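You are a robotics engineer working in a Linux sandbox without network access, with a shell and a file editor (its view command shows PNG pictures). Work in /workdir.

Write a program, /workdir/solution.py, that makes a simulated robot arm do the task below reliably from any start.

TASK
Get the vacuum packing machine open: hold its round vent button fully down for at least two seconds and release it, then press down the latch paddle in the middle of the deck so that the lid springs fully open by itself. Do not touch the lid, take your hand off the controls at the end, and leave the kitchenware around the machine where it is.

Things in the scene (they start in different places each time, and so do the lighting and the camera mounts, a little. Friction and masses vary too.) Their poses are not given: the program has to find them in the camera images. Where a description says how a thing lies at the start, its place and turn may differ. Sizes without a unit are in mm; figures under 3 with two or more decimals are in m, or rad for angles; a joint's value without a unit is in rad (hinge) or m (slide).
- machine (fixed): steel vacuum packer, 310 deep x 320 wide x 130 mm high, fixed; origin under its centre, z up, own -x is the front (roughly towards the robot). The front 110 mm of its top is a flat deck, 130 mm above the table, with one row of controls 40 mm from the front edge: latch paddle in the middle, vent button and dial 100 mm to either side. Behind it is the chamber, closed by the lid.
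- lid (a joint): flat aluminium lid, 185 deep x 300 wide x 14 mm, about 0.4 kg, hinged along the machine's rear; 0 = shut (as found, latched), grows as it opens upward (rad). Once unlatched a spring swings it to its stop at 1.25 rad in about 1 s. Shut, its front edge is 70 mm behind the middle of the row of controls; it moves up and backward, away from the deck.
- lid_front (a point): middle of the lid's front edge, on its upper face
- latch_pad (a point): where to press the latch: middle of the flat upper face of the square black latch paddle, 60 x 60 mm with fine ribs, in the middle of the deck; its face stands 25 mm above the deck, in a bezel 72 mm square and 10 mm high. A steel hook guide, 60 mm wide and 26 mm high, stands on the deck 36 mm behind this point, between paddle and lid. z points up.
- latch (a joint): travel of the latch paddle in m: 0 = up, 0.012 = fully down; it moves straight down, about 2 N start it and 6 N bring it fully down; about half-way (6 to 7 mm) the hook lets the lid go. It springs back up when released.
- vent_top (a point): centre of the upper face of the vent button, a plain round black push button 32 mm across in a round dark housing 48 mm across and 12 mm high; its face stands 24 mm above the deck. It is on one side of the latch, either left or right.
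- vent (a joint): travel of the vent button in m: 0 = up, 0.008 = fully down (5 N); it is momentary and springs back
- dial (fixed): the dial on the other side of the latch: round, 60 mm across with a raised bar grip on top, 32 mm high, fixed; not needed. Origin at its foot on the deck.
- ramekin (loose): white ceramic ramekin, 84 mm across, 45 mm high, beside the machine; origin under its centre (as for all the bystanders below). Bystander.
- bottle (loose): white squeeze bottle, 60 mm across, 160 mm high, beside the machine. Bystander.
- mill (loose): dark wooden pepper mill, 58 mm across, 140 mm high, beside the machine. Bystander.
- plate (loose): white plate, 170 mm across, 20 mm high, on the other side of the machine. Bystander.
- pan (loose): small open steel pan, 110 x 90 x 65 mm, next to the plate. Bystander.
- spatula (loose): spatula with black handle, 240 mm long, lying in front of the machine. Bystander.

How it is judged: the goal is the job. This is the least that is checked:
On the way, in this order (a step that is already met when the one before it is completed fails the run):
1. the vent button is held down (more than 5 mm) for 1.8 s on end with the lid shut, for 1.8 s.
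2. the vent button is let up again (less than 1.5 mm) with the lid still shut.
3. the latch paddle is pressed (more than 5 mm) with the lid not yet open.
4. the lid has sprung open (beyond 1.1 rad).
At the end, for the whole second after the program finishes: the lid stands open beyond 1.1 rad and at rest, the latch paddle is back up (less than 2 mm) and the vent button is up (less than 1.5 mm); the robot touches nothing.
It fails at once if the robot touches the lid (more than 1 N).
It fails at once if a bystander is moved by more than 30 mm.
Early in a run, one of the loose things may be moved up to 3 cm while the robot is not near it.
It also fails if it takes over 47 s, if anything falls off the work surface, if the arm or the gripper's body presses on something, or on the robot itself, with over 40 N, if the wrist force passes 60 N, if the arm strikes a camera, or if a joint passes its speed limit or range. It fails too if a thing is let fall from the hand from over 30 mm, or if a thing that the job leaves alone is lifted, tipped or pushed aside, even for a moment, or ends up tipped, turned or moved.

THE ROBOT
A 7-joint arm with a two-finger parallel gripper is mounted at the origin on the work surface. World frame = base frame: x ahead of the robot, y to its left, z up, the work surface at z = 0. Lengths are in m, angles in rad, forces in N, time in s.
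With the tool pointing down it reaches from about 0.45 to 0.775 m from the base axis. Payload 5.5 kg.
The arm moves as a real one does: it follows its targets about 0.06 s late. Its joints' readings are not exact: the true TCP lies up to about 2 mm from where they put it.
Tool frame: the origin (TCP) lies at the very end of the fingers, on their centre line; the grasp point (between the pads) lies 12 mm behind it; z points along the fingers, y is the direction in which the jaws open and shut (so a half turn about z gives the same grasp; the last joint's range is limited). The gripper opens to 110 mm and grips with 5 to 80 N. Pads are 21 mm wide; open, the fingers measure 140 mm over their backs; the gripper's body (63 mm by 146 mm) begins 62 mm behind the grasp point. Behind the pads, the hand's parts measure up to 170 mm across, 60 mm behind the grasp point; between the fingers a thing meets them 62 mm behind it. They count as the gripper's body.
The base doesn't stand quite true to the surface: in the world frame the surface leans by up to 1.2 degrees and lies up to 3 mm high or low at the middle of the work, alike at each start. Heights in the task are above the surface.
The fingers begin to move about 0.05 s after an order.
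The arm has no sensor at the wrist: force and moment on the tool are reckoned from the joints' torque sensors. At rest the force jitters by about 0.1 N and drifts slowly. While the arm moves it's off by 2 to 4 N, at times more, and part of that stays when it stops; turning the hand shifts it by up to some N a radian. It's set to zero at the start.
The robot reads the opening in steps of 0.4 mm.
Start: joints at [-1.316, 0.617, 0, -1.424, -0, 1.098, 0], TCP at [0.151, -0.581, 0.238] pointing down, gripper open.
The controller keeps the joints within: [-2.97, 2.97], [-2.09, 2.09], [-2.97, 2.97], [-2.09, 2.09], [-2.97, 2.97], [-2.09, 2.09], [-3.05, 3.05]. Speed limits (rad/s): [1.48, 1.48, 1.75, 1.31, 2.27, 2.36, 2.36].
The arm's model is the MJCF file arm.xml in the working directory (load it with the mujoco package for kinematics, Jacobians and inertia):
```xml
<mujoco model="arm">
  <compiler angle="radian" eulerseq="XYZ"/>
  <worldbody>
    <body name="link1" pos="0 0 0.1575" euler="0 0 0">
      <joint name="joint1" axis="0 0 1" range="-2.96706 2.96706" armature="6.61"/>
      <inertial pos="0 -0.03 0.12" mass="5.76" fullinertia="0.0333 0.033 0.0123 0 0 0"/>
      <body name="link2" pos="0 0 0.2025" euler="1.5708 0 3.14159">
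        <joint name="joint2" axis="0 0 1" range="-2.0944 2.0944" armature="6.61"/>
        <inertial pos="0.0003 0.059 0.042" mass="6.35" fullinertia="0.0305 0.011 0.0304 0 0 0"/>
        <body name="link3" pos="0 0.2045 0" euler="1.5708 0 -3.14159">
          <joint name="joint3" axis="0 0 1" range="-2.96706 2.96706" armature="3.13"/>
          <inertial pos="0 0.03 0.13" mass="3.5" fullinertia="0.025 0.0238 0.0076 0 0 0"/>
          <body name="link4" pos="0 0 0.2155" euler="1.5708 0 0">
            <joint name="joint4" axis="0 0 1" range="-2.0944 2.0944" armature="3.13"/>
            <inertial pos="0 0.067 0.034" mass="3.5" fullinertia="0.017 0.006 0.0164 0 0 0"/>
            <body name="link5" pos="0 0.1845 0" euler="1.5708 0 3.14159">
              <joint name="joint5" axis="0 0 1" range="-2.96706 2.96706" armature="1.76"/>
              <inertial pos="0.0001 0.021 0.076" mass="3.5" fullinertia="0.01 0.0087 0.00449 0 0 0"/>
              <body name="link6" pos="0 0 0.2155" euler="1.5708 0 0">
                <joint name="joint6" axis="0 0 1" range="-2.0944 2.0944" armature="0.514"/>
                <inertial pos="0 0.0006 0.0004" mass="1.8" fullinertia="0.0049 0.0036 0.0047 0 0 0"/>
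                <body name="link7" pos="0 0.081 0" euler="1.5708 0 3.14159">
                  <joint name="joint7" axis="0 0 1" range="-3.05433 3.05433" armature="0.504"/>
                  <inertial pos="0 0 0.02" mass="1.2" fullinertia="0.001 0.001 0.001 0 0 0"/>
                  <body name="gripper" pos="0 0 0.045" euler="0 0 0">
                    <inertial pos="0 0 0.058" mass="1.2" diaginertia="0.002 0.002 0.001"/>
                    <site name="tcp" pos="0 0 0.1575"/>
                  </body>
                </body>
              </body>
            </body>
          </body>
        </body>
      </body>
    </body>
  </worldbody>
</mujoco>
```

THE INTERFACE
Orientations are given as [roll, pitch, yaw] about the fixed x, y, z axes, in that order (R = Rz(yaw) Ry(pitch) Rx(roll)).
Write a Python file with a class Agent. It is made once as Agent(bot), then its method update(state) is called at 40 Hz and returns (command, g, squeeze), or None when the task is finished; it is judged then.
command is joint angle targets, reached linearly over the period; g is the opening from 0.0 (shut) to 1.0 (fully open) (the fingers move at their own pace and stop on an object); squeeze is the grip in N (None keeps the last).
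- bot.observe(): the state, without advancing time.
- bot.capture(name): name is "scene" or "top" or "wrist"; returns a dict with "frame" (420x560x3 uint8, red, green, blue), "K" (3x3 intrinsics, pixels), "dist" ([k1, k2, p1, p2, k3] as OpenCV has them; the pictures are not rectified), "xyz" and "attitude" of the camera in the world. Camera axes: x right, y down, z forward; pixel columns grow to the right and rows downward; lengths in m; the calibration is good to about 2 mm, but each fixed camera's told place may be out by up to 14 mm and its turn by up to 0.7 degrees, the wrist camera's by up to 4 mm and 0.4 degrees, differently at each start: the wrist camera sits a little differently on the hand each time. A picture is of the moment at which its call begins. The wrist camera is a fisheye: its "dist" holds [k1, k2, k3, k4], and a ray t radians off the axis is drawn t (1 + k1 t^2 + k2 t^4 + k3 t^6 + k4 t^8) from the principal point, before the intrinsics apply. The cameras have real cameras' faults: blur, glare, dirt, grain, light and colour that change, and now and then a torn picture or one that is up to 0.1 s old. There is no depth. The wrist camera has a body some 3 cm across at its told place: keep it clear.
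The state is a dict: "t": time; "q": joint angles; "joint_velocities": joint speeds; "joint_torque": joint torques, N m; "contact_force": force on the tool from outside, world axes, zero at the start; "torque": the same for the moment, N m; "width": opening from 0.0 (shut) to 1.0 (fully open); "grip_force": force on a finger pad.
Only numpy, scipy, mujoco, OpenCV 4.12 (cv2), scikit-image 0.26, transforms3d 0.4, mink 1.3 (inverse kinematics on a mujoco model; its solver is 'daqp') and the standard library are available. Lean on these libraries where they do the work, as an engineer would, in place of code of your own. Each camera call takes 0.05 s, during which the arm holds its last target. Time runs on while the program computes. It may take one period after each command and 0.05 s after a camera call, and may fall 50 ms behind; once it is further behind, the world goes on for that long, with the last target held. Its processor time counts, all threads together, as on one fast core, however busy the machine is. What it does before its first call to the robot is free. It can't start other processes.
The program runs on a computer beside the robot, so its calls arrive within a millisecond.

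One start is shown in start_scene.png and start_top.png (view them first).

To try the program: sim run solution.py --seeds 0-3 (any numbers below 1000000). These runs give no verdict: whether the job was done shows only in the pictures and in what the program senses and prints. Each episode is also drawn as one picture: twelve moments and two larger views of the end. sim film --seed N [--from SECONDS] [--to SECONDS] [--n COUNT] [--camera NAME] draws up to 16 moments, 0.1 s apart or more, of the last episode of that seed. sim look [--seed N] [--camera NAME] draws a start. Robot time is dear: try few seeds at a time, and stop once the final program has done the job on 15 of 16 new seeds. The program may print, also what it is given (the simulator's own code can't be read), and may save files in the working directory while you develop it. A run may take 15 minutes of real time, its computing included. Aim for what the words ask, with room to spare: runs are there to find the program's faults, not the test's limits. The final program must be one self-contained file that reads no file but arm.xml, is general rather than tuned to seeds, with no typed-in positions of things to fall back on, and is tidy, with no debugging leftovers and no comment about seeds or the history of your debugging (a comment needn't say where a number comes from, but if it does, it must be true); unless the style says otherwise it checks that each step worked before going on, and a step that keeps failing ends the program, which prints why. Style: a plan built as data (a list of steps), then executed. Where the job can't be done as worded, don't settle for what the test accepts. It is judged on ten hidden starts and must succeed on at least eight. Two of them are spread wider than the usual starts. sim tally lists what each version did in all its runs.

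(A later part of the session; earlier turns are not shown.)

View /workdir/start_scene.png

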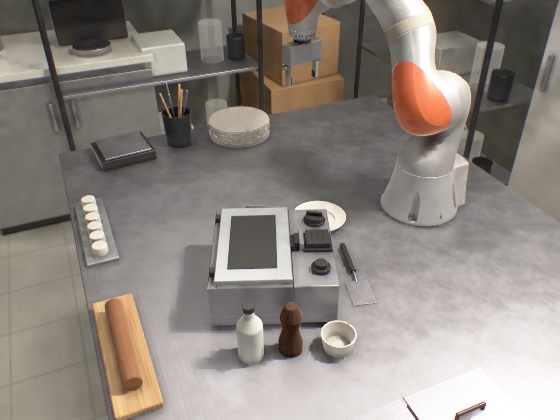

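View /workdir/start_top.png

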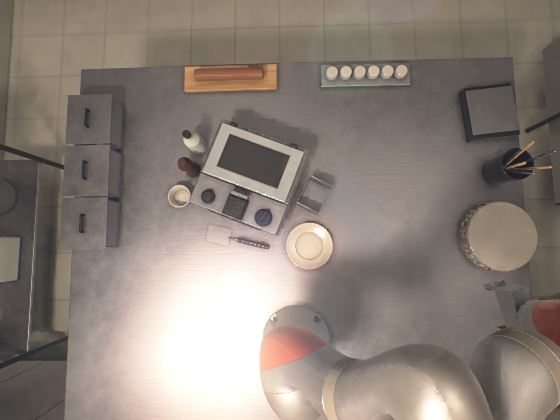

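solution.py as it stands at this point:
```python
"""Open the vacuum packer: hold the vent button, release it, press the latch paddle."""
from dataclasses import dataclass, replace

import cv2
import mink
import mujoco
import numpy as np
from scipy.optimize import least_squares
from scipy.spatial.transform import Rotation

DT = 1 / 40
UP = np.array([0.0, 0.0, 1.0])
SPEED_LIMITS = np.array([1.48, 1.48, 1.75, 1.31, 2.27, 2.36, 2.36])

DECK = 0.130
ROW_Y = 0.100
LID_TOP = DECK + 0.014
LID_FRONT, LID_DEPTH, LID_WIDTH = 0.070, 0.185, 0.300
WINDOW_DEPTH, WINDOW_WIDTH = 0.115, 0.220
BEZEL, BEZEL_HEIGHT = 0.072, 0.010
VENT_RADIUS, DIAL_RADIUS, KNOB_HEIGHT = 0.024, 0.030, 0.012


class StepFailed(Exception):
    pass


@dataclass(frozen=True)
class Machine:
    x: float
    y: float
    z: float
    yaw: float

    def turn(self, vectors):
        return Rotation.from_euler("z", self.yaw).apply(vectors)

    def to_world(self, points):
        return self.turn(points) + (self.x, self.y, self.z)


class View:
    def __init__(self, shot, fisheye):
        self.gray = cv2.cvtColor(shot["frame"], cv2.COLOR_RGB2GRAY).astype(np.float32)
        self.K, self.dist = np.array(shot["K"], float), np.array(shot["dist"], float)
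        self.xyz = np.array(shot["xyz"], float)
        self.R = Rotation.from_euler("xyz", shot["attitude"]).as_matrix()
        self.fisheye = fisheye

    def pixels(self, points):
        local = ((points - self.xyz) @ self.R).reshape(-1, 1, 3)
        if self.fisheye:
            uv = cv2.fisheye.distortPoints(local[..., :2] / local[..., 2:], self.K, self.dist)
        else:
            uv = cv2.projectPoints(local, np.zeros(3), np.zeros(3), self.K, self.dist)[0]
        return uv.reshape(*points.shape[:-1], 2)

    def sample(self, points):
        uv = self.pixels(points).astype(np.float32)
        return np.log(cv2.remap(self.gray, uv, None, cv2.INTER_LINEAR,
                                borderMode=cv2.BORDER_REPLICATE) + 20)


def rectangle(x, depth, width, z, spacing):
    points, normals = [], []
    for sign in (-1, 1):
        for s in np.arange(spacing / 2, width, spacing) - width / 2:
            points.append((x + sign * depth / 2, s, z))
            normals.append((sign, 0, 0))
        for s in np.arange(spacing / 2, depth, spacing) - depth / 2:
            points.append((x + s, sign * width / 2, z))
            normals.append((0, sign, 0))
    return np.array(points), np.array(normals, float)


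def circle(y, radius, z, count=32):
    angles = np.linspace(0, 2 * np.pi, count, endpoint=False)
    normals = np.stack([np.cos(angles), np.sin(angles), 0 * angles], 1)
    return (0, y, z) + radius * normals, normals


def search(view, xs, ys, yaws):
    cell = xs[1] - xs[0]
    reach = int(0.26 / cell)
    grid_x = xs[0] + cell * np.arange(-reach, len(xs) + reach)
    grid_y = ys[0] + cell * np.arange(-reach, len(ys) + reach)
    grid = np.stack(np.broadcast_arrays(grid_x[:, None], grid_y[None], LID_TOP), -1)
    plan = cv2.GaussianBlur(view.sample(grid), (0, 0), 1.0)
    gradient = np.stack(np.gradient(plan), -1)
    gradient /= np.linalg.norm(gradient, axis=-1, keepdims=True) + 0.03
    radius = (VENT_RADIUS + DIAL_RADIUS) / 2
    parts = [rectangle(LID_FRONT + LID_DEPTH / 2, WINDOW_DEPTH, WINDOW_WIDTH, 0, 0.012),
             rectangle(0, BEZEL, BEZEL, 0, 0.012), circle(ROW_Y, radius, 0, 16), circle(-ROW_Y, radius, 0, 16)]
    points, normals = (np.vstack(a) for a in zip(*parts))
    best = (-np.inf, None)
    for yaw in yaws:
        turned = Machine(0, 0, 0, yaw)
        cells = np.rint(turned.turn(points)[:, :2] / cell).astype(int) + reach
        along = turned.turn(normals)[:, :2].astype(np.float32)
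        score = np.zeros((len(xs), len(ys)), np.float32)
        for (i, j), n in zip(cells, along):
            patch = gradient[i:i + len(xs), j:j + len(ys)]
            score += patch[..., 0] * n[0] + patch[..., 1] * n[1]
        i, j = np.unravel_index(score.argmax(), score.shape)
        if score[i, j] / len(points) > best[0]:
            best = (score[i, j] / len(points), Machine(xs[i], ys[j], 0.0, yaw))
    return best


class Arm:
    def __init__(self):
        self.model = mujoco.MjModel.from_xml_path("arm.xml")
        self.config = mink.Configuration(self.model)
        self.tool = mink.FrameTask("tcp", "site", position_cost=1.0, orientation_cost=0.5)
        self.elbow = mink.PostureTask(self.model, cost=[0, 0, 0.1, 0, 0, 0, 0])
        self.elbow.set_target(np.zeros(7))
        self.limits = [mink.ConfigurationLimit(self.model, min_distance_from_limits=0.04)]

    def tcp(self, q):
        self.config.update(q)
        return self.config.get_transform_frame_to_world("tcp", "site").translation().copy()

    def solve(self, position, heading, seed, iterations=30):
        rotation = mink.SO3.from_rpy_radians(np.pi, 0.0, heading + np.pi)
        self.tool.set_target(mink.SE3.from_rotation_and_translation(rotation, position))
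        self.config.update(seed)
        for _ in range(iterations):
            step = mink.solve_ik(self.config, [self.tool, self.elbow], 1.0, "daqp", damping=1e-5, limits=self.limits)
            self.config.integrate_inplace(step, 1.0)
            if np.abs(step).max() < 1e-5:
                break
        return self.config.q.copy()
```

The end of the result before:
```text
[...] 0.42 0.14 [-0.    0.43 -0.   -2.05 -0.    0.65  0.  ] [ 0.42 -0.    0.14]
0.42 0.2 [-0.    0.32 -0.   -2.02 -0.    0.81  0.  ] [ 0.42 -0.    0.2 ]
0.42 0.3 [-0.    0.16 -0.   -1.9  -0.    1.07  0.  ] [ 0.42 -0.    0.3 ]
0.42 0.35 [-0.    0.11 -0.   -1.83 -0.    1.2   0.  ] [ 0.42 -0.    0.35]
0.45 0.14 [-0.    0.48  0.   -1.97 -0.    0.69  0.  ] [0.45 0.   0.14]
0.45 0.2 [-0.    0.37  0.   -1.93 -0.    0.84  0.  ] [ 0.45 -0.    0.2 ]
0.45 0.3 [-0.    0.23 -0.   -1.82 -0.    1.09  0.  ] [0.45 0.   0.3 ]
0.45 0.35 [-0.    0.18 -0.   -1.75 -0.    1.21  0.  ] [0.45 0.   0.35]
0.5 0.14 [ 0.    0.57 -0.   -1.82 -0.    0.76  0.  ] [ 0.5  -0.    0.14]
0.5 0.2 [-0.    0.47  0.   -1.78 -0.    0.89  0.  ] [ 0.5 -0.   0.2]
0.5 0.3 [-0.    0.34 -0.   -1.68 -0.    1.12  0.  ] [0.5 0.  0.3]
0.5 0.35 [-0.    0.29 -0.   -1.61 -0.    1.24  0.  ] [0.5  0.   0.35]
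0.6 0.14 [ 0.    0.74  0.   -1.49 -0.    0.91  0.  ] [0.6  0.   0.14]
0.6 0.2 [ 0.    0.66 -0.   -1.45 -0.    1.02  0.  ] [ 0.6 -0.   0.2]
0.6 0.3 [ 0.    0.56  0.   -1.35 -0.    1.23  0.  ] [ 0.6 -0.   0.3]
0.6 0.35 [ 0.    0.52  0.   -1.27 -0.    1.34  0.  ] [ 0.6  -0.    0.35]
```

```bash
cd /workdir; cat > grab2.py <<'E'
import pickle,time
exec(open('/workdir/solution.py').read())
class Agent:
    def __init__(s,bot):
        s.arm=Arm(); s.bot=bot; s.g=s.run(); s.rec={}
    def go(s,q):
        q0=s.q.copy(); T=max(.5,(1.875*np.abs(q-q0)/(.7*SPEED_LIMITS)).max()); n=int(T/DT)
        for k in range(1,n+1):
            u=k/n; s.q=q0+(q-q0)*u**3*(10-15*u+6*u*u); yield
    def run(s):
        s.q=np.array(s.st['q'])
        s.rec['top']=s.bot.capture('top')
        sc,m=search(View(s.rec['top'],False),np.arange(.25,.8,.005),np.arange(-.45,.45,.005),np.radians(np.arange(-75,76,3)))
        print(sc,m); s.rec['m']=(m.x,m.y,m.z,m.yaw)
        p=s.arm.tcp(s.q); yield from s.go(s.arm.solve(p+.12*UP,s.q[0],s.q))
        az=np.arctan2(m.y,m.x); tw=az-m.yaw; tb=np.clip(tw-np.sign(tw)*np.pi,-2.95,2.95)
        for name,t,z in(('A_hi',tw,.34),('A',tw,.24),('B',tb,.24),('B_lo',tb,.19)):
            seed=s.q.copy();seed[0]=az;seed[6]=t
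            q=s.arm.solve(np.array([m.x,m.y,z]),az-t,seed);print(name,q.round(2),t)
            yield from s.go(q)
            for _ in range(12): yield
            s.rec[name]=s.bot.capture('wrist'); s.rec[name+'2']=s.bot.capture('wrist');print(s.st['contact_force'],s.st['q']-q)
        pickle.dump(s.rec,open(f'/workdir/data/hover_{time.time():.3f}.pkl','wb'))
    def update(s,st):
        s.st=st
        try: next(s.g)
        except StopIteration: return None
        return s.q,0.0,20
E
sim run grab2.py --seeds 11,19,41; python -c "
import pickle,glob,cv2,numpy as np
cv2.imwrite('m.png',np.vstack([np.hstack([pickle.load(open(f,'rb'))[k]['frame'][...,::-1] for k in ('A_hi','A','B','B_lo')]) for f in sorted(glob.glob('data/hover*'))]))"
```

View /workdir/m.png

```text
seed 11: ran (10.99 s, 0.14 s of it while the program computed)
  peaks (forces smoothed over 0.04 s; joint_speed as a share of its limit): {'wrist_N': 6.31, 'joint_speed': 0.7}
  printed:
    0.7844957 Machine(x=np.float64(0.4600000000000002), y=np.float64(0.1250000000000005), z=0.0, yaw=np.float64(-0.4188790204786391))
    A_hi [ 0.27  0.25 -0.   -1.69 -0.    1.2   0.68] 0.6842111066876249
    [2.01904366 0.13127348 0.57497319] [ 5.21639068e-07 -6.77165335e-08 -6.24516726e-07  9.78354851e-07
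      6.21099147e-07 -1.69052640e-06 -4.10249066e-07]
    A [ 0.27  0.36  0.   -1.82 -0.    0.96  0.68] 0.6842111066876249
    [ 2.12456313 -0.07715276  1.47176993] [ 7.36584975e-07  7.23355937e-06  6.44236044e-08  1.80481639e-06
     -1.86417047e-06 -1.26801729e-06 -1.44582781e-07]
    B [ 0.27  0.36 -0.   -1.82 -0.    0.96 -2.46] -2.4573815469021683
    [ 0.3338271  -0.37154753  1.18657121] [ 1.08472805e-06 -2.44119071e-06 -1.05921870e-07 -9.96875463e-07
     -1.99708570e-06 -3.96188441e-07 -1.21809732e-06]
    B_lo [ 0.27  0.44  0.   -1.86 -0.    0.84 -2.46] -2.4573815469021683
    [-0.36423151  1.95984639  1.46493644] [ 9.35553229e-07  4.62719103e-06 -7.88105929e-07  2.18911120e-07
      1.29634809e-06 -2.44570369e-06  5.01483059e-07]
seed 19: ran (11.12 s, 0.12 s of it while the program computed)
  peaks (forces smoothed over 0.04 s; joint_speed as a share of its limit): {'wrist_N': 6.3, 'joint_speed': 0.7}
  printed:
    0.8601337 Machine(x=np.float64(0.5300000000000002), y=np.float64(0.19500000000000056), z=0.0, yaw=np.float64(-0.6806784082777885))
    A_hi [ 0.35  0.45  0.   -1.42 -0.    1.28  1.03] 1.033231542087966
    [ 1.49542992  2.0309337  -0.40497303] [ 3.98530917e-07 -3.31381765e-07 -1.35676726e-06  9.20784069e-07
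      6.52825139e-08  1.93753475e-07 -3.60564494e-07]
    A [ 0.35  0.54  0.   -1.54 -0.    1.06  1.03] 1.033231542087966
    [ 0.82177006  1.27274464 -1.83331599] [ 9.52970905e-07  7.35312629e-06  2.25299502e-06 -1.96016222e-07
     -1.42733125e-08 -1.13921224e-06  3.45952331e-07]
    B [ 0.35  0.54 -0.   -1.54 -0.    1.06 -2.11] -2.108361111501827
    [-0.36217014  0.21582451 -2.88489067] [-1.00692201e-06 -7.01041011e-08  9.93508481e-07  1.60662332e-06
      8.13266084e-07  2.06294155e-07  1.14126609e-06]
    B_lo [ 0.35  0.6   0.   -1.58 -0.    0.95 -2.11] -2.108361111501827
    [ 0.93589633  1.09031457 -1.56134402] [-8.27863793e-07  3.30734010e-06  1.53725020e-06 -3.38538637e-08
      7.33832955e-07  2.76689540e-06 -2.56139682e-06]
seed 41: ran (10.46 s, 0.13 s of it while the program computed)
  peaks (forces smoothed over 0.04 s; joint_speed as a share of its limit): {'wrist_N': 6.3, 'joint_speed': 0.7}
  printed:
    0.7534677 Machine(x=np.float64(0.4800000000000002), y=np.float64(-0.00999999999999962), z=0.0, yaw=np.float64(0.4188790204786391))
    A_hi [-0.02  0.26 -0.   -1.68 -0.    1.21 -0.44] -0.4397093405148554
    [ 0.46078125 -2.25018771  0.65116667] [ 9.98652968e-07  1.08523910e-06  4.59696199e-07  7.79544516e-07
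      5.51926888e-07 -5.91921156e-07  1.43249428e-07]
    A [-0.02  0.37  0.   -1.81 -0.    0.96 -0.44] -0.4397093405148554
    [ 0.10432429 -2.96367697  0.13156608] [-1.02340741e-06  7.59247108e-06  1.76605938e-06  1.04807643e-06
     -2.64704225e-07 -9.98982368e-08  5.67074968e-07]
    B [-0.02  0.37 -0.   -1.81 -0.    0.96  2.7 ] 2.7018833130749376
    [ 1.04705746 -3.06350077 -0.39179461] [-9.03218398e-07  4.19560044e-07  6.30928376e-07  2.10310927e-06
      8.28933633e-07  8.95264519e-07 -1.41358106e-06]
    B_lo [-0.02  0.45  0.   -1.85 -0.    0.84  2.7 ] 2.7018833130749376
    [-0.40553902 -1.60028101  0.60184587] [-8.26595331e-07  2.33808814e-06 -4.33794847e-08 -4.79201410e-07
     -2.25513545e-06 -1.19896596e-06  6.62822536e-07]
seed 11 drawn, picture: /workdir/pics/film_5_11.png
seed 19 drawn, picture: /workdir/pics/film_5_19.png
seed 41 drawn, picture: /workdir/pics/film_5_41.png
3 run
```

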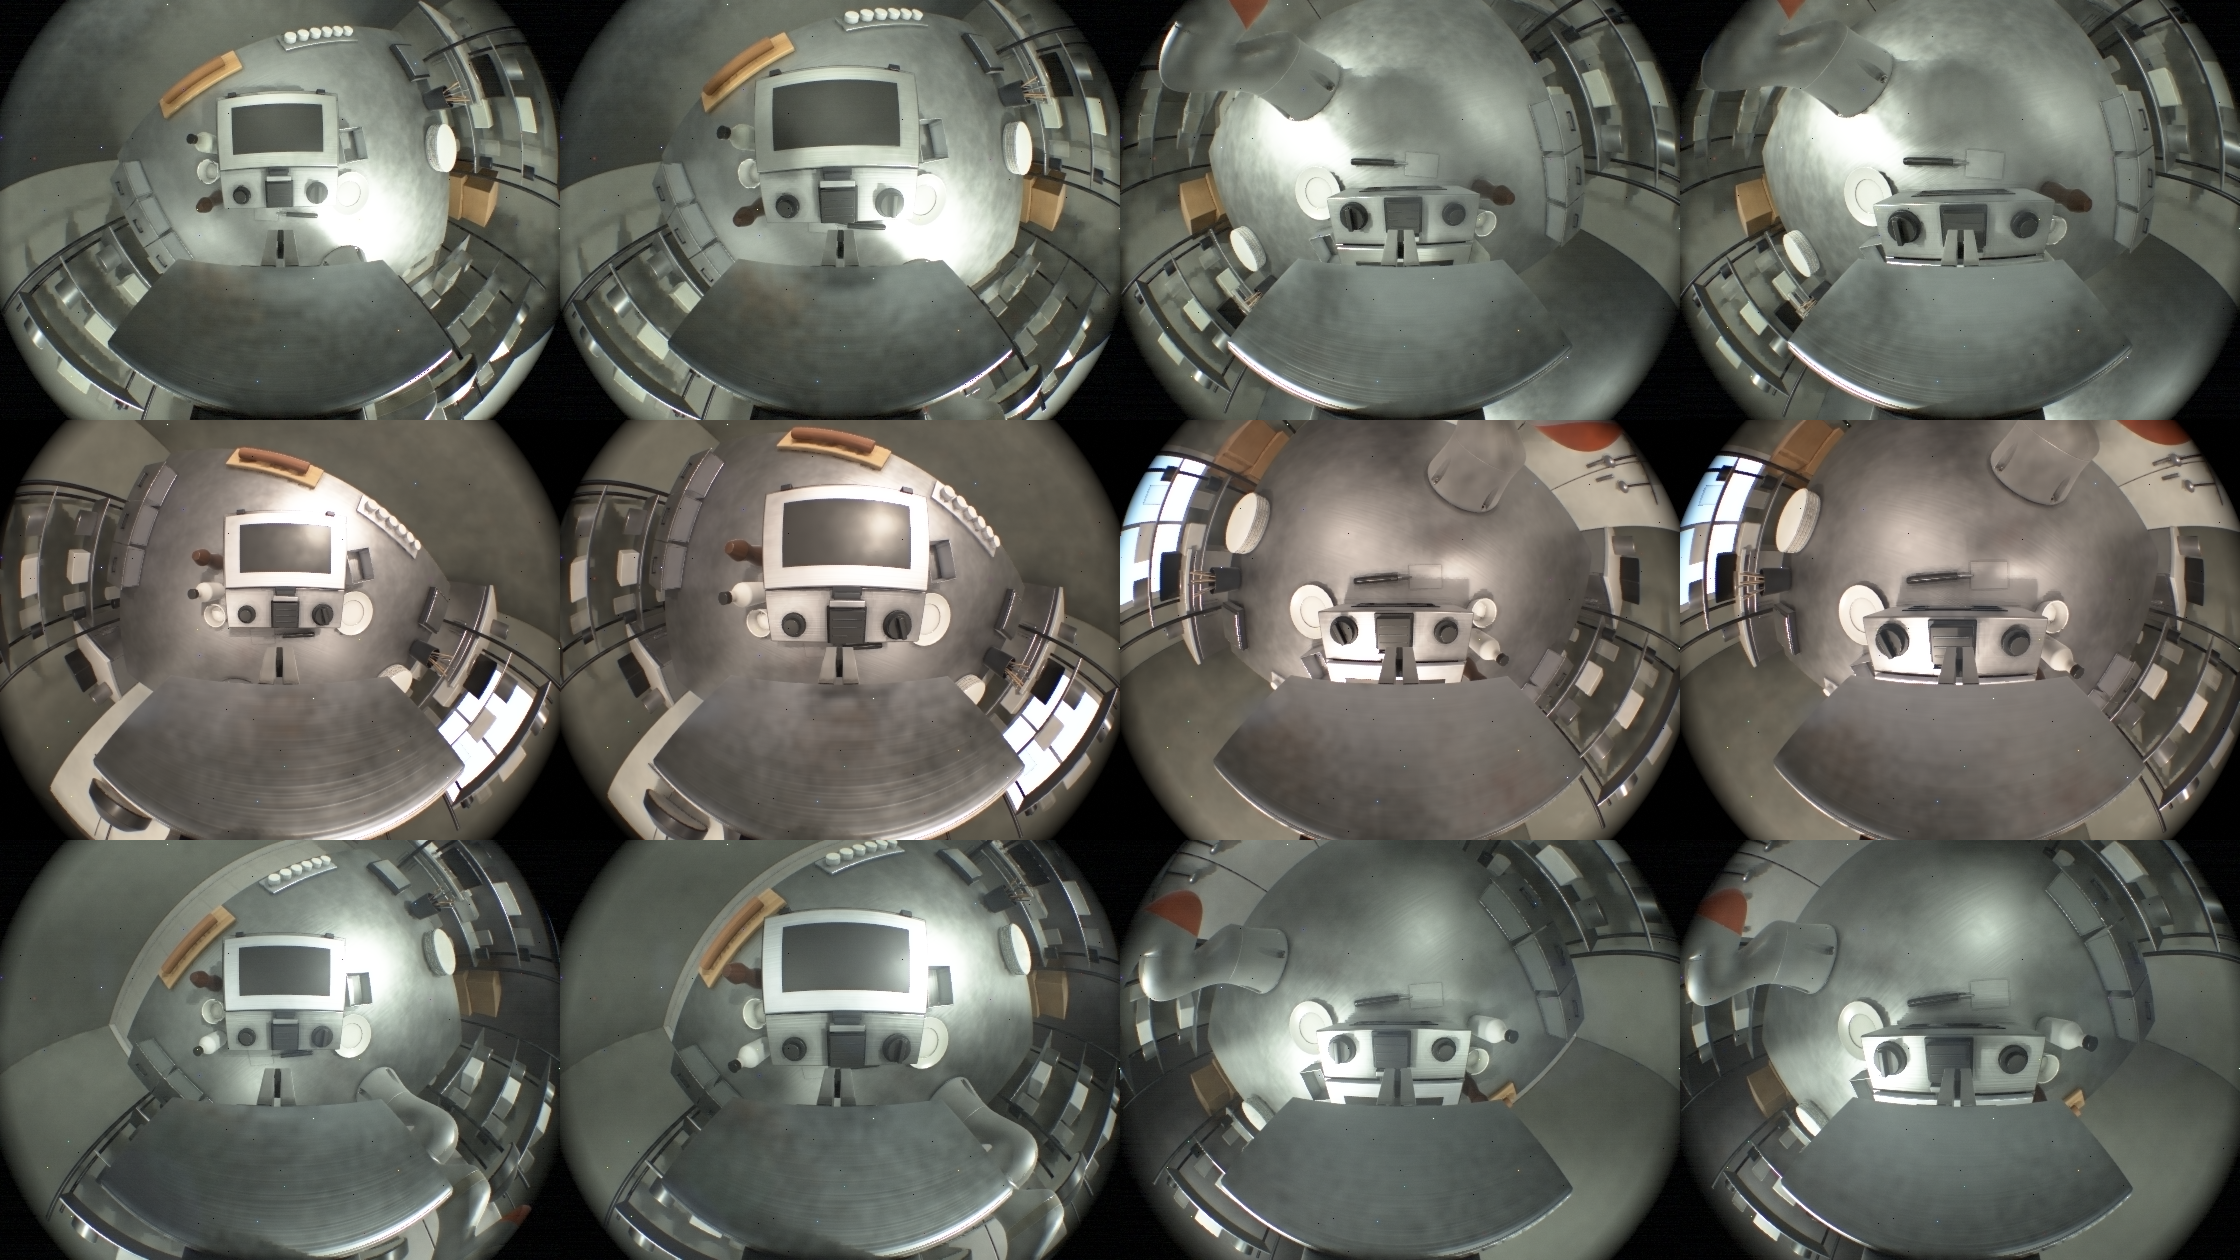

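```bash
cd /workdir; cat > t3.py <<'E'
from solution import *
import pickle,glob
rows=[]
for f in sorted(glob.glob('data/hover*')):
    D=pickle.load(open(f,'rb'));m=Machine(*D['m']);row=[]
    X,Y=np.meshgrid(np.arange(.3,-.08,-.0006),np.arange(.19,-.19,-.0006),indexing='ij')
    for k,z in(('A',.144),('A',.14),('B',.14)):
        v=View(D[k],True);uv=v.pixels(m.to_world(np.stack([X,Y,0*X+z],-1).reshape(-1,3))).reshape(*X.shape,2).astype('f4')
        row.append(cv2.remap(D[k]['frame'],uv,None,cv2.INTER_CUBIC)[...,::-1])
    rows.append(np.hstack(row))
cv2.imwrite('m.png',np.vstack(rows))
E
python t3.py
```

View /workdir/m.png

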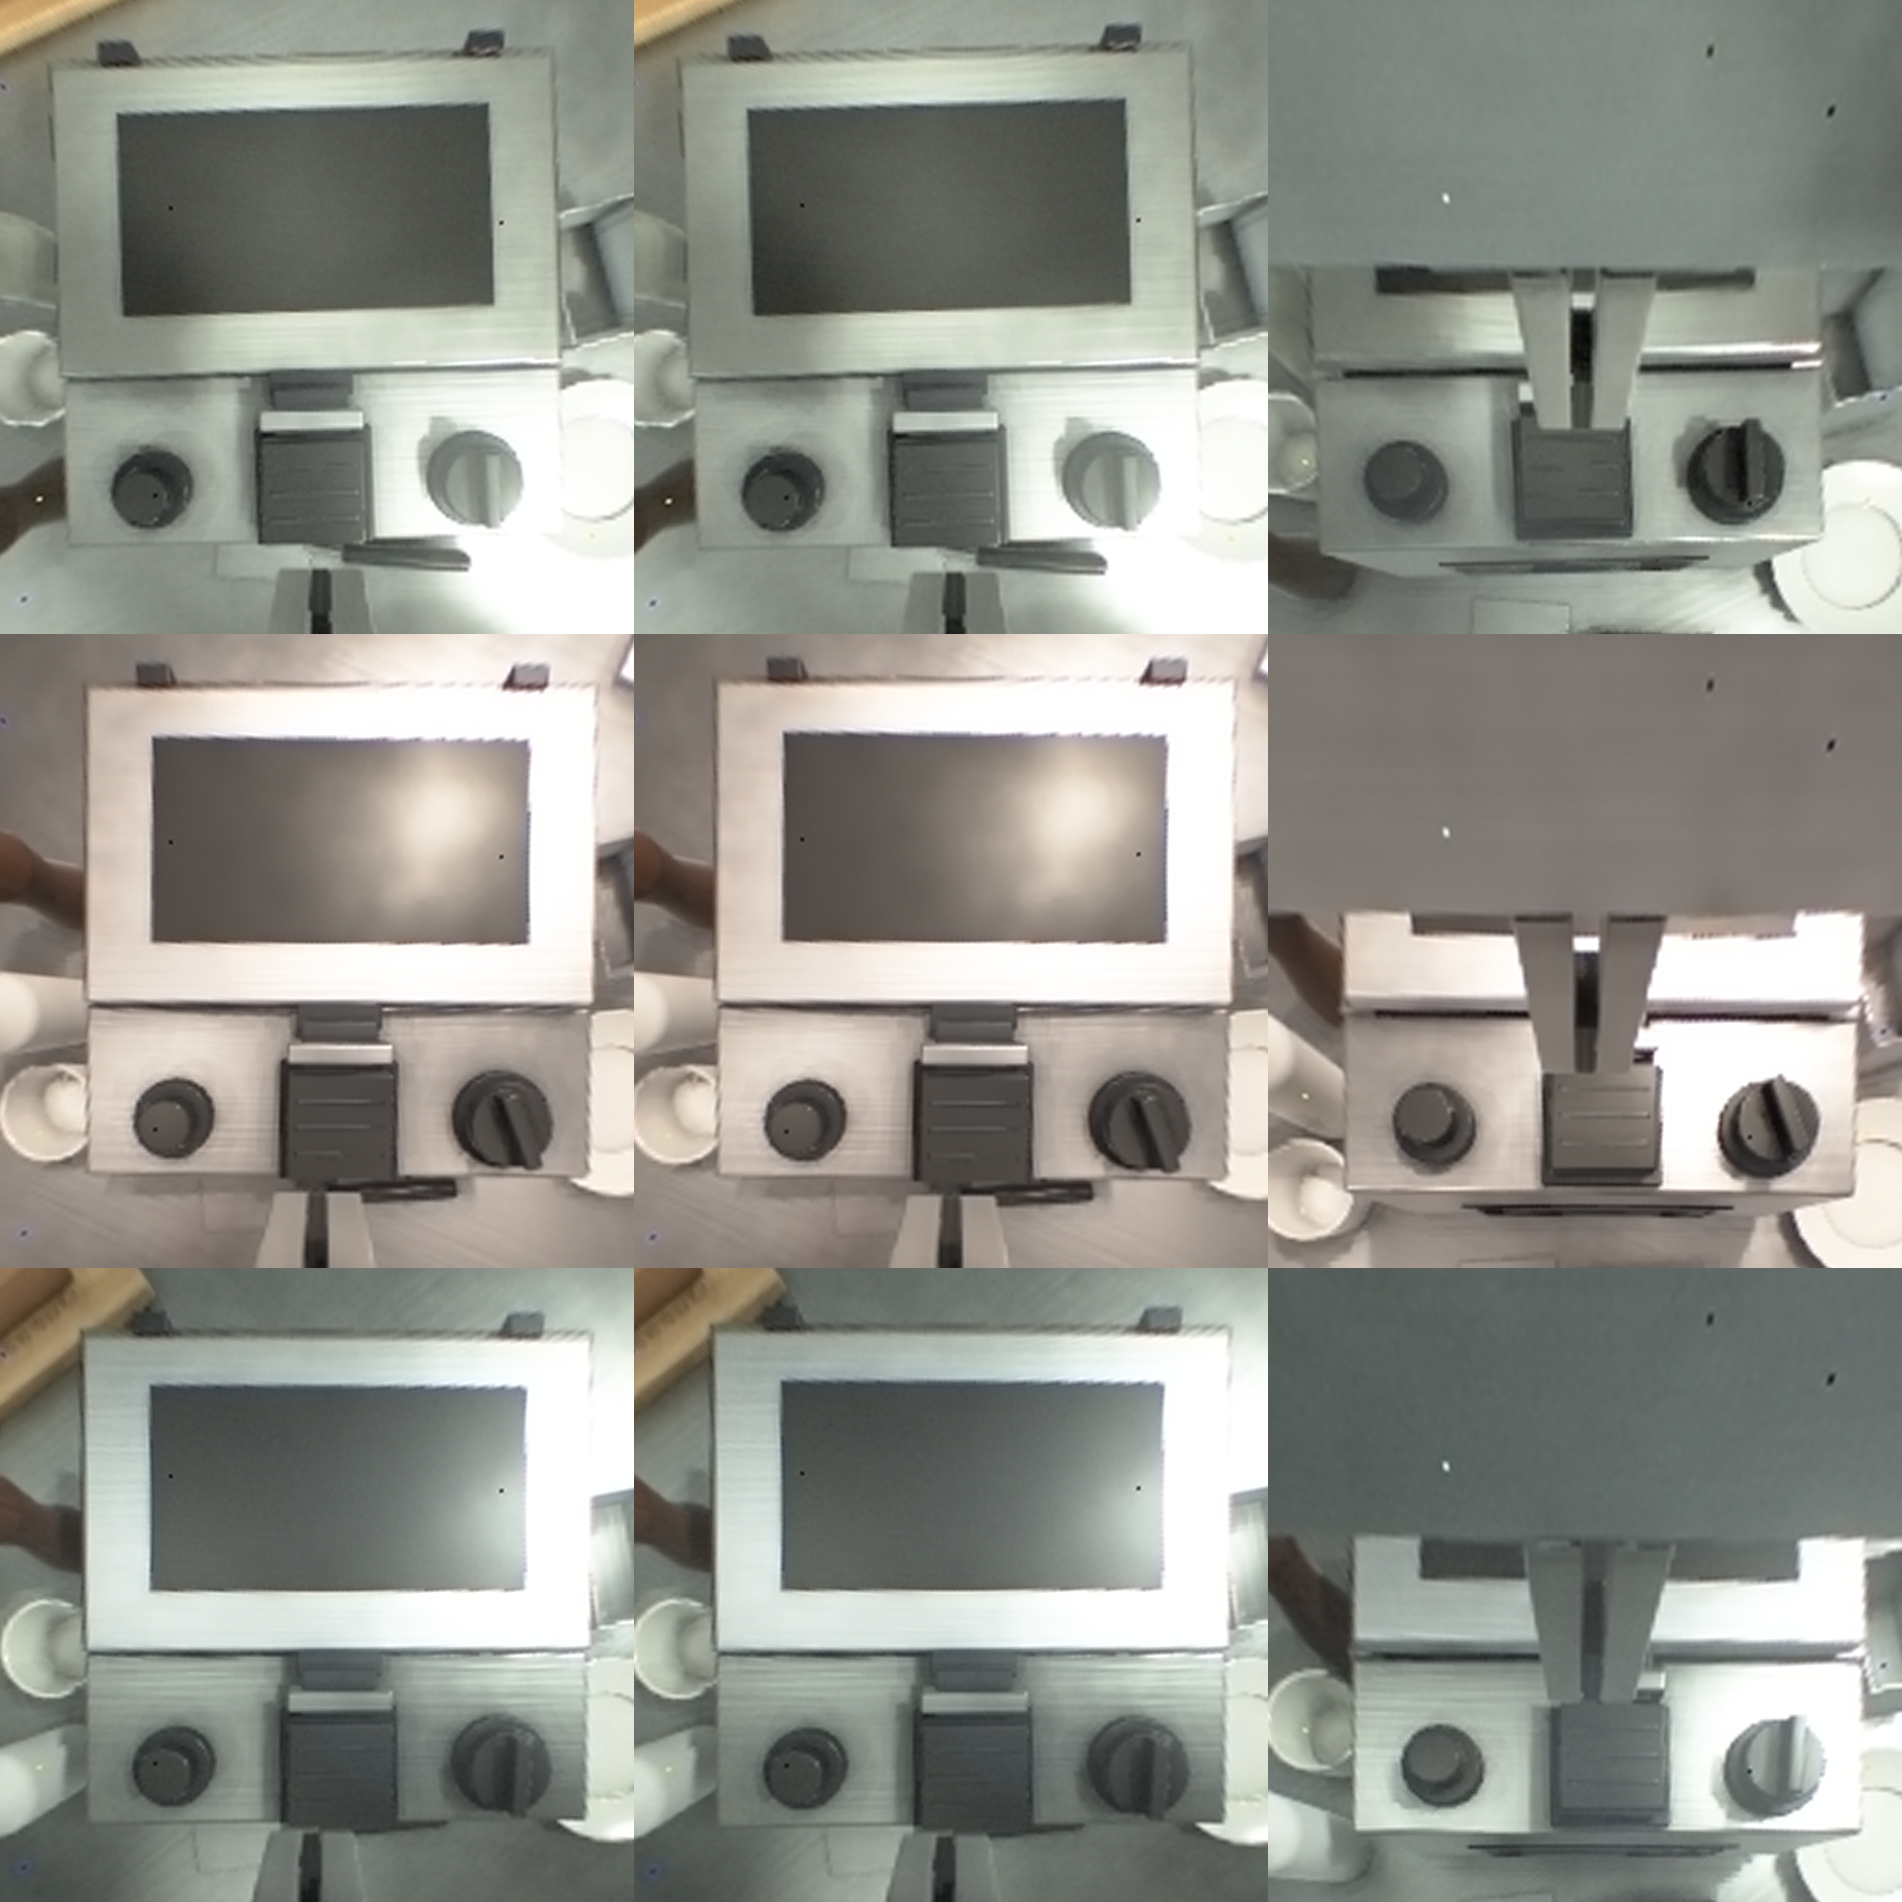

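```bash
cd /workdir; cat > solution.py <<'E'
"""Open the vacuum packer: hold the vent button, release it, press the latch paddle.

The top camera finds the machine roughly. The wrist camera then fits the machine's outline from
two opposite turns of the hand, so that the error of its mount cancels. The controls are pressed
by feel with the shut fingertips, with the wrist camera on the side away from the lid.
"""
from dataclasses import astuple, dataclass, replace

import cv2
import mink
import mujoco
import numpy as np
from scipy.ndimage import gaussian_filter1d
from scipy.optimize import least_squares
from scipy.spatial.transform import Rotation

DT = 1 / 40
UP = np.array([0.0, 0.0, 1.0])
SPEED_LIMITS = np.array([1.48, 1.48, 1.75, 1.31, 2.27, 2.36, 2.36])
SPEED_SHARE = 0.7
MAX_TWIST = 2.95  # of the last joint
SQUEEZE = 30.0

# The machine's frame has its origin on the table under the latch paddle and x towards the lid.
DECK = 0.130
LID_TOP = DECK + 0.014
LID_FRONT, LID_DEPTH, LID_WIDTH = 0.070, 0.185, 0.300
WINDOW_DEPTH, WINDOW_WIDTH = 0.120, 0.222  # the lid's dark window, measured in wrist pictures
BEZEL, BEZEL_HEIGHT = 0.072, 0.010
KNOB_Y, KNOB_HEIGHT, VENT_RADIUS, DIAL_RADIUS = 0.100, 0.012, 0.024, 0.030

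TRAVEL_HEIGHT, LOOK_HEIGHT = 0.36, 0.24


class StepFailed(Exception):
    """A step did not have its effect."""


@dataclass(frozen=True)
class Control:
    name: str
    offset: float  # from the latch, towards the vent's side
    height: float
    stroke: float
    full_force: float


VENT = Control("vent button", KNOB_Y, DECK + 0.024, 0.008, 5.0)
LATCH = Control("latch paddle", 0.0, DECK + 0.025, 0.012, 6.0)


@dataclass(frozen=True)
class Pose:
    """Where the machine stands in the world."""
    x: float
    y: float
    z: float
    yaw: float

    def turn(self, vectors):
        return np.asarray(vectors) @ Rotation.from_euler("z", self.yaw).as_matrix().T

    def to_world(self, points):
        return self.turn(points) + (self.x, self.y, self.z)


# ---------------------------------------------------------------- vision

class View:
    """A picture that can be sampled at points of the world."""

    def __init__(self, shot, fisheye):
        gray = cv2.cvtColor(shot["frame"], cv2.COLOR_RGB2GRAY).astype(np.float32)
        self.image = np.log(gray + 20)
        self.K, self.dist = np.array(shot["K"], float), np.array(shot["dist"], float)
        self.xyz = np.array(shot["xyz"], float)
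        self.R = Rotation.from_euler("xyz", shot["attitude"]).as_matrix()
        self.fisheye = fisheye

    def pixels(self, points):
        local = ((points - self.xyz) @ self.R).reshape(-1, 1, 3)
        if self.fisheye:
            uv = cv2.fisheye.distortPoints(local[..., :2] / local[..., 2:], self.K, self.dist)
        else:
            uv = cv2.projectPoints(local, np.zeros(3), np.zeros(3), self.K, self.dist)[0]
        return uv.reshape(*points.shape[:-1], 2).astype(np.float32)

    def sample(self, points):
        """Log brightness at a 2-D array of world points."""
        return cv2.remap(self.image, self.pixels(points), None, cv2.INTER_LINEAR,
                         borderMode=cv2.BORDER_REPLICATE)

    def slopes(self, points, normals, offsets):
        """Rise in log brightness per mm along each normal, at evenly spaced offsets."""
        step = 1000 * (offsets[1] - offsets[0])
        profiles = self.sample(points[:, None] + offsets[:, None] * normals[:, None])
        return gaussian_filter1d(profiles, 1 / step, axis=1, order=1, mode="nearest") / step


# An outline is an array of rows (point, normal) in the machine's frame; normals point from dark
# to light.

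def rectangle(x, depth, width, z, spacing=0.006):
    rows = []
    for sign in (-1, 1):
        rows += [(x + sign * depth / 2, s - width / 2, z, sign, 0, 0)
                 for s in np.arange(spacing / 2, width, spacing)]
        rows += [(x + s - depth / 2, sign * width / 2, z, 0, sign, 0)
                 for s in np.arange(spacing / 2, depth, spacing)]
    return np.array(rows)


def circle(y, radius, count=36):
    angles = np.linspace(0, 2 * np.pi, count, endpoint=False)
    normals = np.stack([np.cos(angles), np.sin(angles), np.zeros(count)], 1)
    return np.hstack([(0, y, DECK) + radius * normals, normals])


def silhouette(foot, height, view, pose):
    """A raised part shows its foot on the camera's side and its upper rim on the far side."""
    far = np.sum((pose.to_world(foot[:, :3]) - view.xyz) * pose.turn(foot[:, 3:]), 1) > 0
    outline = foot.copy()
    outline[far, 2] += height
    return outline


def window_outline():
    return rectangle(LID_FRONT + LID_DEPTH / 2, WINDOW_DEPTH, WINDOW_WIDTH, LID_TOP)


def controls_outline(view, pose, radii):
    """The bezel's flanks and the two round controls; radii are (left, right)."""
    bezel = rectangle(0, BEZEL, BEZEL, DECK)
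    return np.vstack([
        silhouette(bezel[bezel[:, 4] != 0], BEZEL_HEIGHT, view, pose),
        silhouette(circle(KNOB_Y, radii[0]), KNOB_HEIGHT, view, pose),
        silhouette(circle(-KNOB_Y, radii[1]), KNOB_HEIGHT, view, pose)])


def knob_radii(vent_side):
    return (VENT_RADIUS, DIAL_RADIUS) if vent_side > 0 else (DIAL_RADIUS, VENT_RADIUS)


def search(view, xs, ys, yaws):
    """Best match (score up to 1, pose) of the machine's dark parts over a grid of poses."""
    cell = xs[1] - xs[0]
    margin = int((LID_FRONT + LID_DEPTH + 0.01) / cell)
    grid_x = xs[0] + cell * np.arange(-margin, len(xs) + margin)
    grid_y = ys[0] + cell * np.arange(-margin, len(ys) + margin)
    grid = np.stack(np.broadcast_arrays(grid_x[:, None], grid_y[None], LID_TOP), -1)
    along_x, along_y = np.gradient(cv2.GaussianBlur(view.sample(grid), (0, 0), 1.0))
    strength = np.hypot(along_x, along_y) + 0.03
    along_x, along_y = along_x / strength, along_y / strength

    radius = (VENT_RADIUS + DIAL_RADIUS) / 2
    outline = np.vstack([window_outline(), rectangle(0, BEZEL, BEZEL, DECK),
                         circle(KNOB_Y, radius), circle(-KNOB_Y, radius)])[::2]
    matches = []
    for yaw in yaws:
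        turned = Pose(0, 0, 0, yaw)
        cells = np.rint(turned.turn(outline[:, :3])[:, :2] / cell).astype(int) + margin
        score = np.zeros((len(xs), len(ys)), np.float32)
        for (i, j), (nx, ny, _) in zip(cells, turned.turn(outline[:, 3:]).tolist()):
            patch = np.s_[i:i + len(xs), j:j + len(ys)]
            score += nx * along_x[patch] + ny * along_y[patch]
        i, j = np.unravel_index(score.argmax(), score.shape)
        matches.append((score[i, j] / len(outline), Pose(xs[i], ys[j], 0.0, yaw)))
    return max(matches, key=lambda match: match[0])


def fit(view, pose, outline, reaches=(0.008, 0.004, 0.003)):
    """Fit an outline to the nearest edges. Returns the share of it that fits, and the pose."""
    first_z = pose.z
    for reach in reaches:
        points, normals = pose.to_world(outline[:, :3]), pose.turn(outline[:, 3:])
        offsets = np.arange(-reach, reach + 1e-6, 0.00025)
        slopes = view.slopes(points, normals, offsets)
        rays = points + offsets[slopes.argmax(1), None] * normals - view.xyz
        seen = slopes.max(1) > 0.02

        def misfit(values):
            trial = Pose(*values)
            model = trial.to_world(outline[:, :3])
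            hits = view.xyz + rays * ((model[:, 2] - view.xyz[2]) / rays[:, 2])[:, None]
            gaps = np.sum((hits - model) * trial.turn(outline[:, 3:]), 1)
            return 1000 * np.append(gaps[seen], 0.2 * (trial.z - first_z))

        result = least_squares(misfit, astuple(pose), loss="soft_l1", f_scale=0.5, max_nfev=15)
        pose = Pose(*result.x)
    return np.sum(np.abs(result.fun[:-1]) < 1.5) / len(outline), pose


def vent_evidence(view, pose):
    """From -1 (the smaller round control is on the right) to 1 (it is on the left)."""
    def match(side):
        outline = controls_outline(view, pose, knob_radii(side))
        slopes = view.slopes(pose.to_world(outline[:, :3]), pose.turn(outline[:, 3:]),
                             np.linspace(-0.004, 0.004, 17))[:, 5:12].max(1)
        return np.mean(np.clip(slopes / 0.08, 0, 1))

    return match(1) - match(-1)


# ---------------------------------------------------------------- kinematics

class Arm:
    """Kinematics with the tool pointing down; it leans only where the elbow can bend no further."""

    def __init__(self):
        model = mujoco.MjModel.from_xml_path("arm.xml")
        self.config = mink.Configuration(model)
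        self.tool = mink.FrameTask("tcp", "site", position_cost=1.0, orientation_cost=0.02)
        self.elbow = mink.PostureTask(model, cost=[0, 0, 0.1, 0, 0, 0, 0])
        self.elbow.set_target(np.zeros(7))
        self.limits = [mink.ConfigurationLimit(model, min_distance_from_limits=0.05)]

    def tcp(self, q):
        self.config.update(q)
        return self.config.get_transform_frame_to_world("tcp", "site").translation().copy()

    def solve(self, position, twist, seed):
        """Joints that put the TCP at a position with the last joint at about `twist`."""
        azimuth = np.arctan2(position[1], position[0])
        rotation = mink.SO3.from_rpy_radians(np.pi, 0.0, azimuth - twist + np.pi)
        self.tool.set_target(mink.SE3.from_rotation_and_translation(rotation, position))
        self.config.update(np.r_[azimuth, seed[1:6], twist])
        for _ in range(40):
            step = mink.solve_ik(self.config, [self.tool, self.elbow], 1.0, "daqp",
                                 damping=1e-6, limits=self.limits)
            self.config.integrate_inplace(step, 1.0)
            if np.abs(step).max() < 1e-4:
                break
        q = self.config.q.copy()
        if np.linalg.norm(self.tcp(q) - position) > 0.002:
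            raise StepFailed(f"{np.round(position, 3)} is out of reach")
        return q
E
cat > t4.py <<'E'
from solution import *
import pickle,glob,time
np.set_printoptions(precision=4,suppress=True)
for f in sorted(glob.glob('data/hover*')):
    D=pickle.load(open(f,'rb'));m=Pose(*D['m']);print(np.array(astuple(m)))
    for k in('A_hi','A','A2'):
        t=time.process_time()
        v=View(D[k],True);o=np.arange(-.05,.0501,.0025)
        sc,p=search(v,m.x+o,m.y+o,m.yaw+np.radians(np.arange(-6,6.1,1.5)))
        s1,p1=fit(v,p,np.vstack([window_outline(),controls_outline(v,p,(.027,.027))]))
        e=vent_evidence(v,p1)
        s2,p2=fit(v,p1,np.vstack([window_outline(),controls_outline(v,p,knob_radii(e))]))
        s3,p3=fit(v,p2,controls_outline(v,p,knob_radii(e)))
        s4,p4=fit(v,p2,window_outline())
        print(k,sc,s1,e,s2,np.array(astuple(p2)),s3,np.array(astuple(p3)),s4,np.array(astuple(p4)),time.process_time()-t)
    for k in('B','B2','B_lo'):
        v=View(D[k],True)
        s3,p4=fit(v,p3,controls_outline(v,p,knob_radii(e)),(.012,.006,.003))
        print(k,s3,np.array(astuple(p4)),vent_evidence(v,p4))
a=Arm()
for r in(.34,.37,.40,.42,.45,.7):
  for z in(.14,.24):
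    t=time.process_time();q=a.solve(np.array([r,0,z]),2.95,np.array([0,.6,0,-1.4,0,1.1,0]));print(r,z,q.round(2),a.tcp(q).round(4),time.process_time()-t)
E
python t4.py
```

```text
[ 0.46    0.125   0.     -0.4189]
A_hi 0.8265979 0.8238095238095238 0.37150994101102697 0.8285714285714286 [ 0.4705  0.1218  0.001  -0.3909] 0.84375 [ 0.4678  0.1232 -0.0044 -0.3861] 1.0 [ 0.4709  0.1218  0.0006 -0.3923] 0.05754234400000002
A 0.77674663 0.8380952380952381 0.29033513618257223 0.8238095238095238 [ 0.4706  0.1222  0.0021 -0.3874] 0.75 [ 0.4673  0.1239 -0.0026 -0.3866] 1.0 [ 0.4709  0.1223  0.0018 -0.3887] 0.052449069000000126
A2 0.77825147 0.8238095238095238 0.29086924057871033 0.8285714285714286 [ 0.4705  0.1221  0.0021 -0.3871] 0.75 [ 0.4673  0.1238 -0.0026 -0.3868] 1.0 [ 0.471   0.1223  0.0018 -0.3888] 0.05473771100000002
B 0.7291666666666666 [ 0.477   0.1262 -0.0013 -0.3896] 0.39164156460416655
B2 0.7395833333333334 [ 0.477   0.1262 -0.0012 -0.3898] 0.39363014044041245
B_lo 0.7708333333333334 [ 0.4768  0.126  -0.0006 -0.3909] 0.37635300878901035
[ 0.48   -0.01    0.      0.4189]
A_hi 0.7700751 0.7857142857142857 0.3133432507662899 0.8095238095238095 [ 0.4953 -0.0181  0.0038  0.4135] 0.8229166666666666 [ 0.4919 -0.0194 -0.0011  0.412 ] 0.9824561403508771 [ 0.4963 -0.0181  0.0024  0.4147] 0.05203189000000008
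A 0.72183716 0.780952380952381 0.3722869196748586 0.8142857142857143 [ 0.4955 -0.0175  0.0053  0.4143] 0.7083333333333334 [ 0.4921 -0.0188  0.0005  0.4134] 1.0 [ 0.4958 -0.0172  0.005   0.4133] 0.05035197899999999
A2 0.7222458 0.7857142857142857 0.37101186985834533 0.8095238095238095 [ 0.4955 -0.0175  0.0053  0.4142] 0.71875 [ 0.4921 -0.0188  0.0006  0.4133] 1.0 [ 0.4958 -0.0172  0.0049  0.4133] 0.04967653799999994
B 0.7708333333333334 [ 0.4891 -0.0165  0.0005  0.4114] 0.334775187130011
B2 0.7604166666666666 [ 0.4891 -0.0165  0.0005  0.4112] 0.3329850402818313
B_lo 0.7708333333333334 [ 0.4891 -0.0168  0.0016  0.4186] 0.40438001890288433
[ 0.53    0.195   0.     -0.6807]
A_hi 0.7623463 0.8428571428571429 0.33178426753511303 0.7857142857142857 [ 0.5249  0.1824  0.0034 -0.6763] 0.9479166666666666 [ 0.5224  0.1844 -0.0012 -0.6754] 0.9649122807017544 [ 0.5259  0.1825  0.0024 -0.6807] 0.05034661099999993
A 0.7532209 0.819047619047619 0.3683707692725875 0.8 [ 0.5244  0.1828  0.0047 -0.6772] 0.8645833333333334 [ 0.5219  0.185   0.0006 -0.6739] 1.0 [ 0.5253  0.1832  0.0044 -0.682 ] 0.04946304800000001
A2 0.75956595 0.8238095238095238 0.3659678462368371 0.8047619047619048 [ 0.5244  0.1829  0.0046 -0.6775] 0.8333333333333334 [ 0.5219  0.185   0.0004 -0.6741] 1.0 [ 0.5253  0.1833  0.0044 -0.6828] 0.05032277900000004
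B 0.7083333333333334 [ 0.5218  0.1829 -0.0001 -0.6855] 0.4556747073014169
B2 0.7395833333333334 [ 0.5218  0.1829 -0.0001 -0.6863] 0.45542070929028944
B_lo 0.6979166666666666 [ 0.5224  0.1823  0.0006 -0.6796] 0.47188718870650825
0.34 0.14 [-0.    0.47 -0.   -2.04 -0.    0.93  2.95] [ 0.3405 -0.      0.1401] 0.0015349000000000057
0.34 0.24 [-0.    0.21 -0.   -2.04 -0.    1.09  2.95] [ 0.3403 -0.      0.2401] 0.0007369110000001733
0.37 0.14 [-0.    0.45 -0.   -2.04 -0.    0.84  2.95] [ 0.3703 -0.      0.14  ] 0.0005869199999999353
0.37 0.24 [-0.    0.2  -0.   -2.04 -0.    0.99  2.95] [ 0.3701 -0.      0.2401] 0.0005508800000000313
0.4 0.14 [-0.    0.44 -0.   -2.04 -0.    0.74  2.95] [ 0.4001 -0.      0.14  ] 0.0005333809999998884
0.4 0.24 [-0.    0.21 -0.   -2.03 -0.    0.9   2.95] [0.4  0.   0.24] 0.00049418999999995
0.42 0.14 [-0.    0.44 -0.   -2.04 -0.    0.67  2.95] [ 0.42 -0.    0.14] 0.0007753400000001243
0.42 0.24 [-0.    0.25 -0.   -1.98 -0.    0.92  2.95] [ 0.42 -0.    0.24] 0.0004779599999999995
0.45 0.14 [-0.    0.48 -0.   -1.97 -0.    0.69  2.95] [ 0.45 -0.    0.14] 0.0004558199999999957
0.45 0.24 [-0.    0.31  0.   -1.9  -0.    0.94  2.95] [ 0.45 -0.    0.24] 0.00044811000000000156
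0.7 0.14 [ 0.    0.95  0.   -1.08 -0.    1.11  2.95] [0.7  0.   0.14] 0.0004262799999998901
0.7 0.24 [ 0.    0.85  0.   -1.    0.    1.28  2.95] [0.7  0.   0.24] 0.0004849799999999682
```

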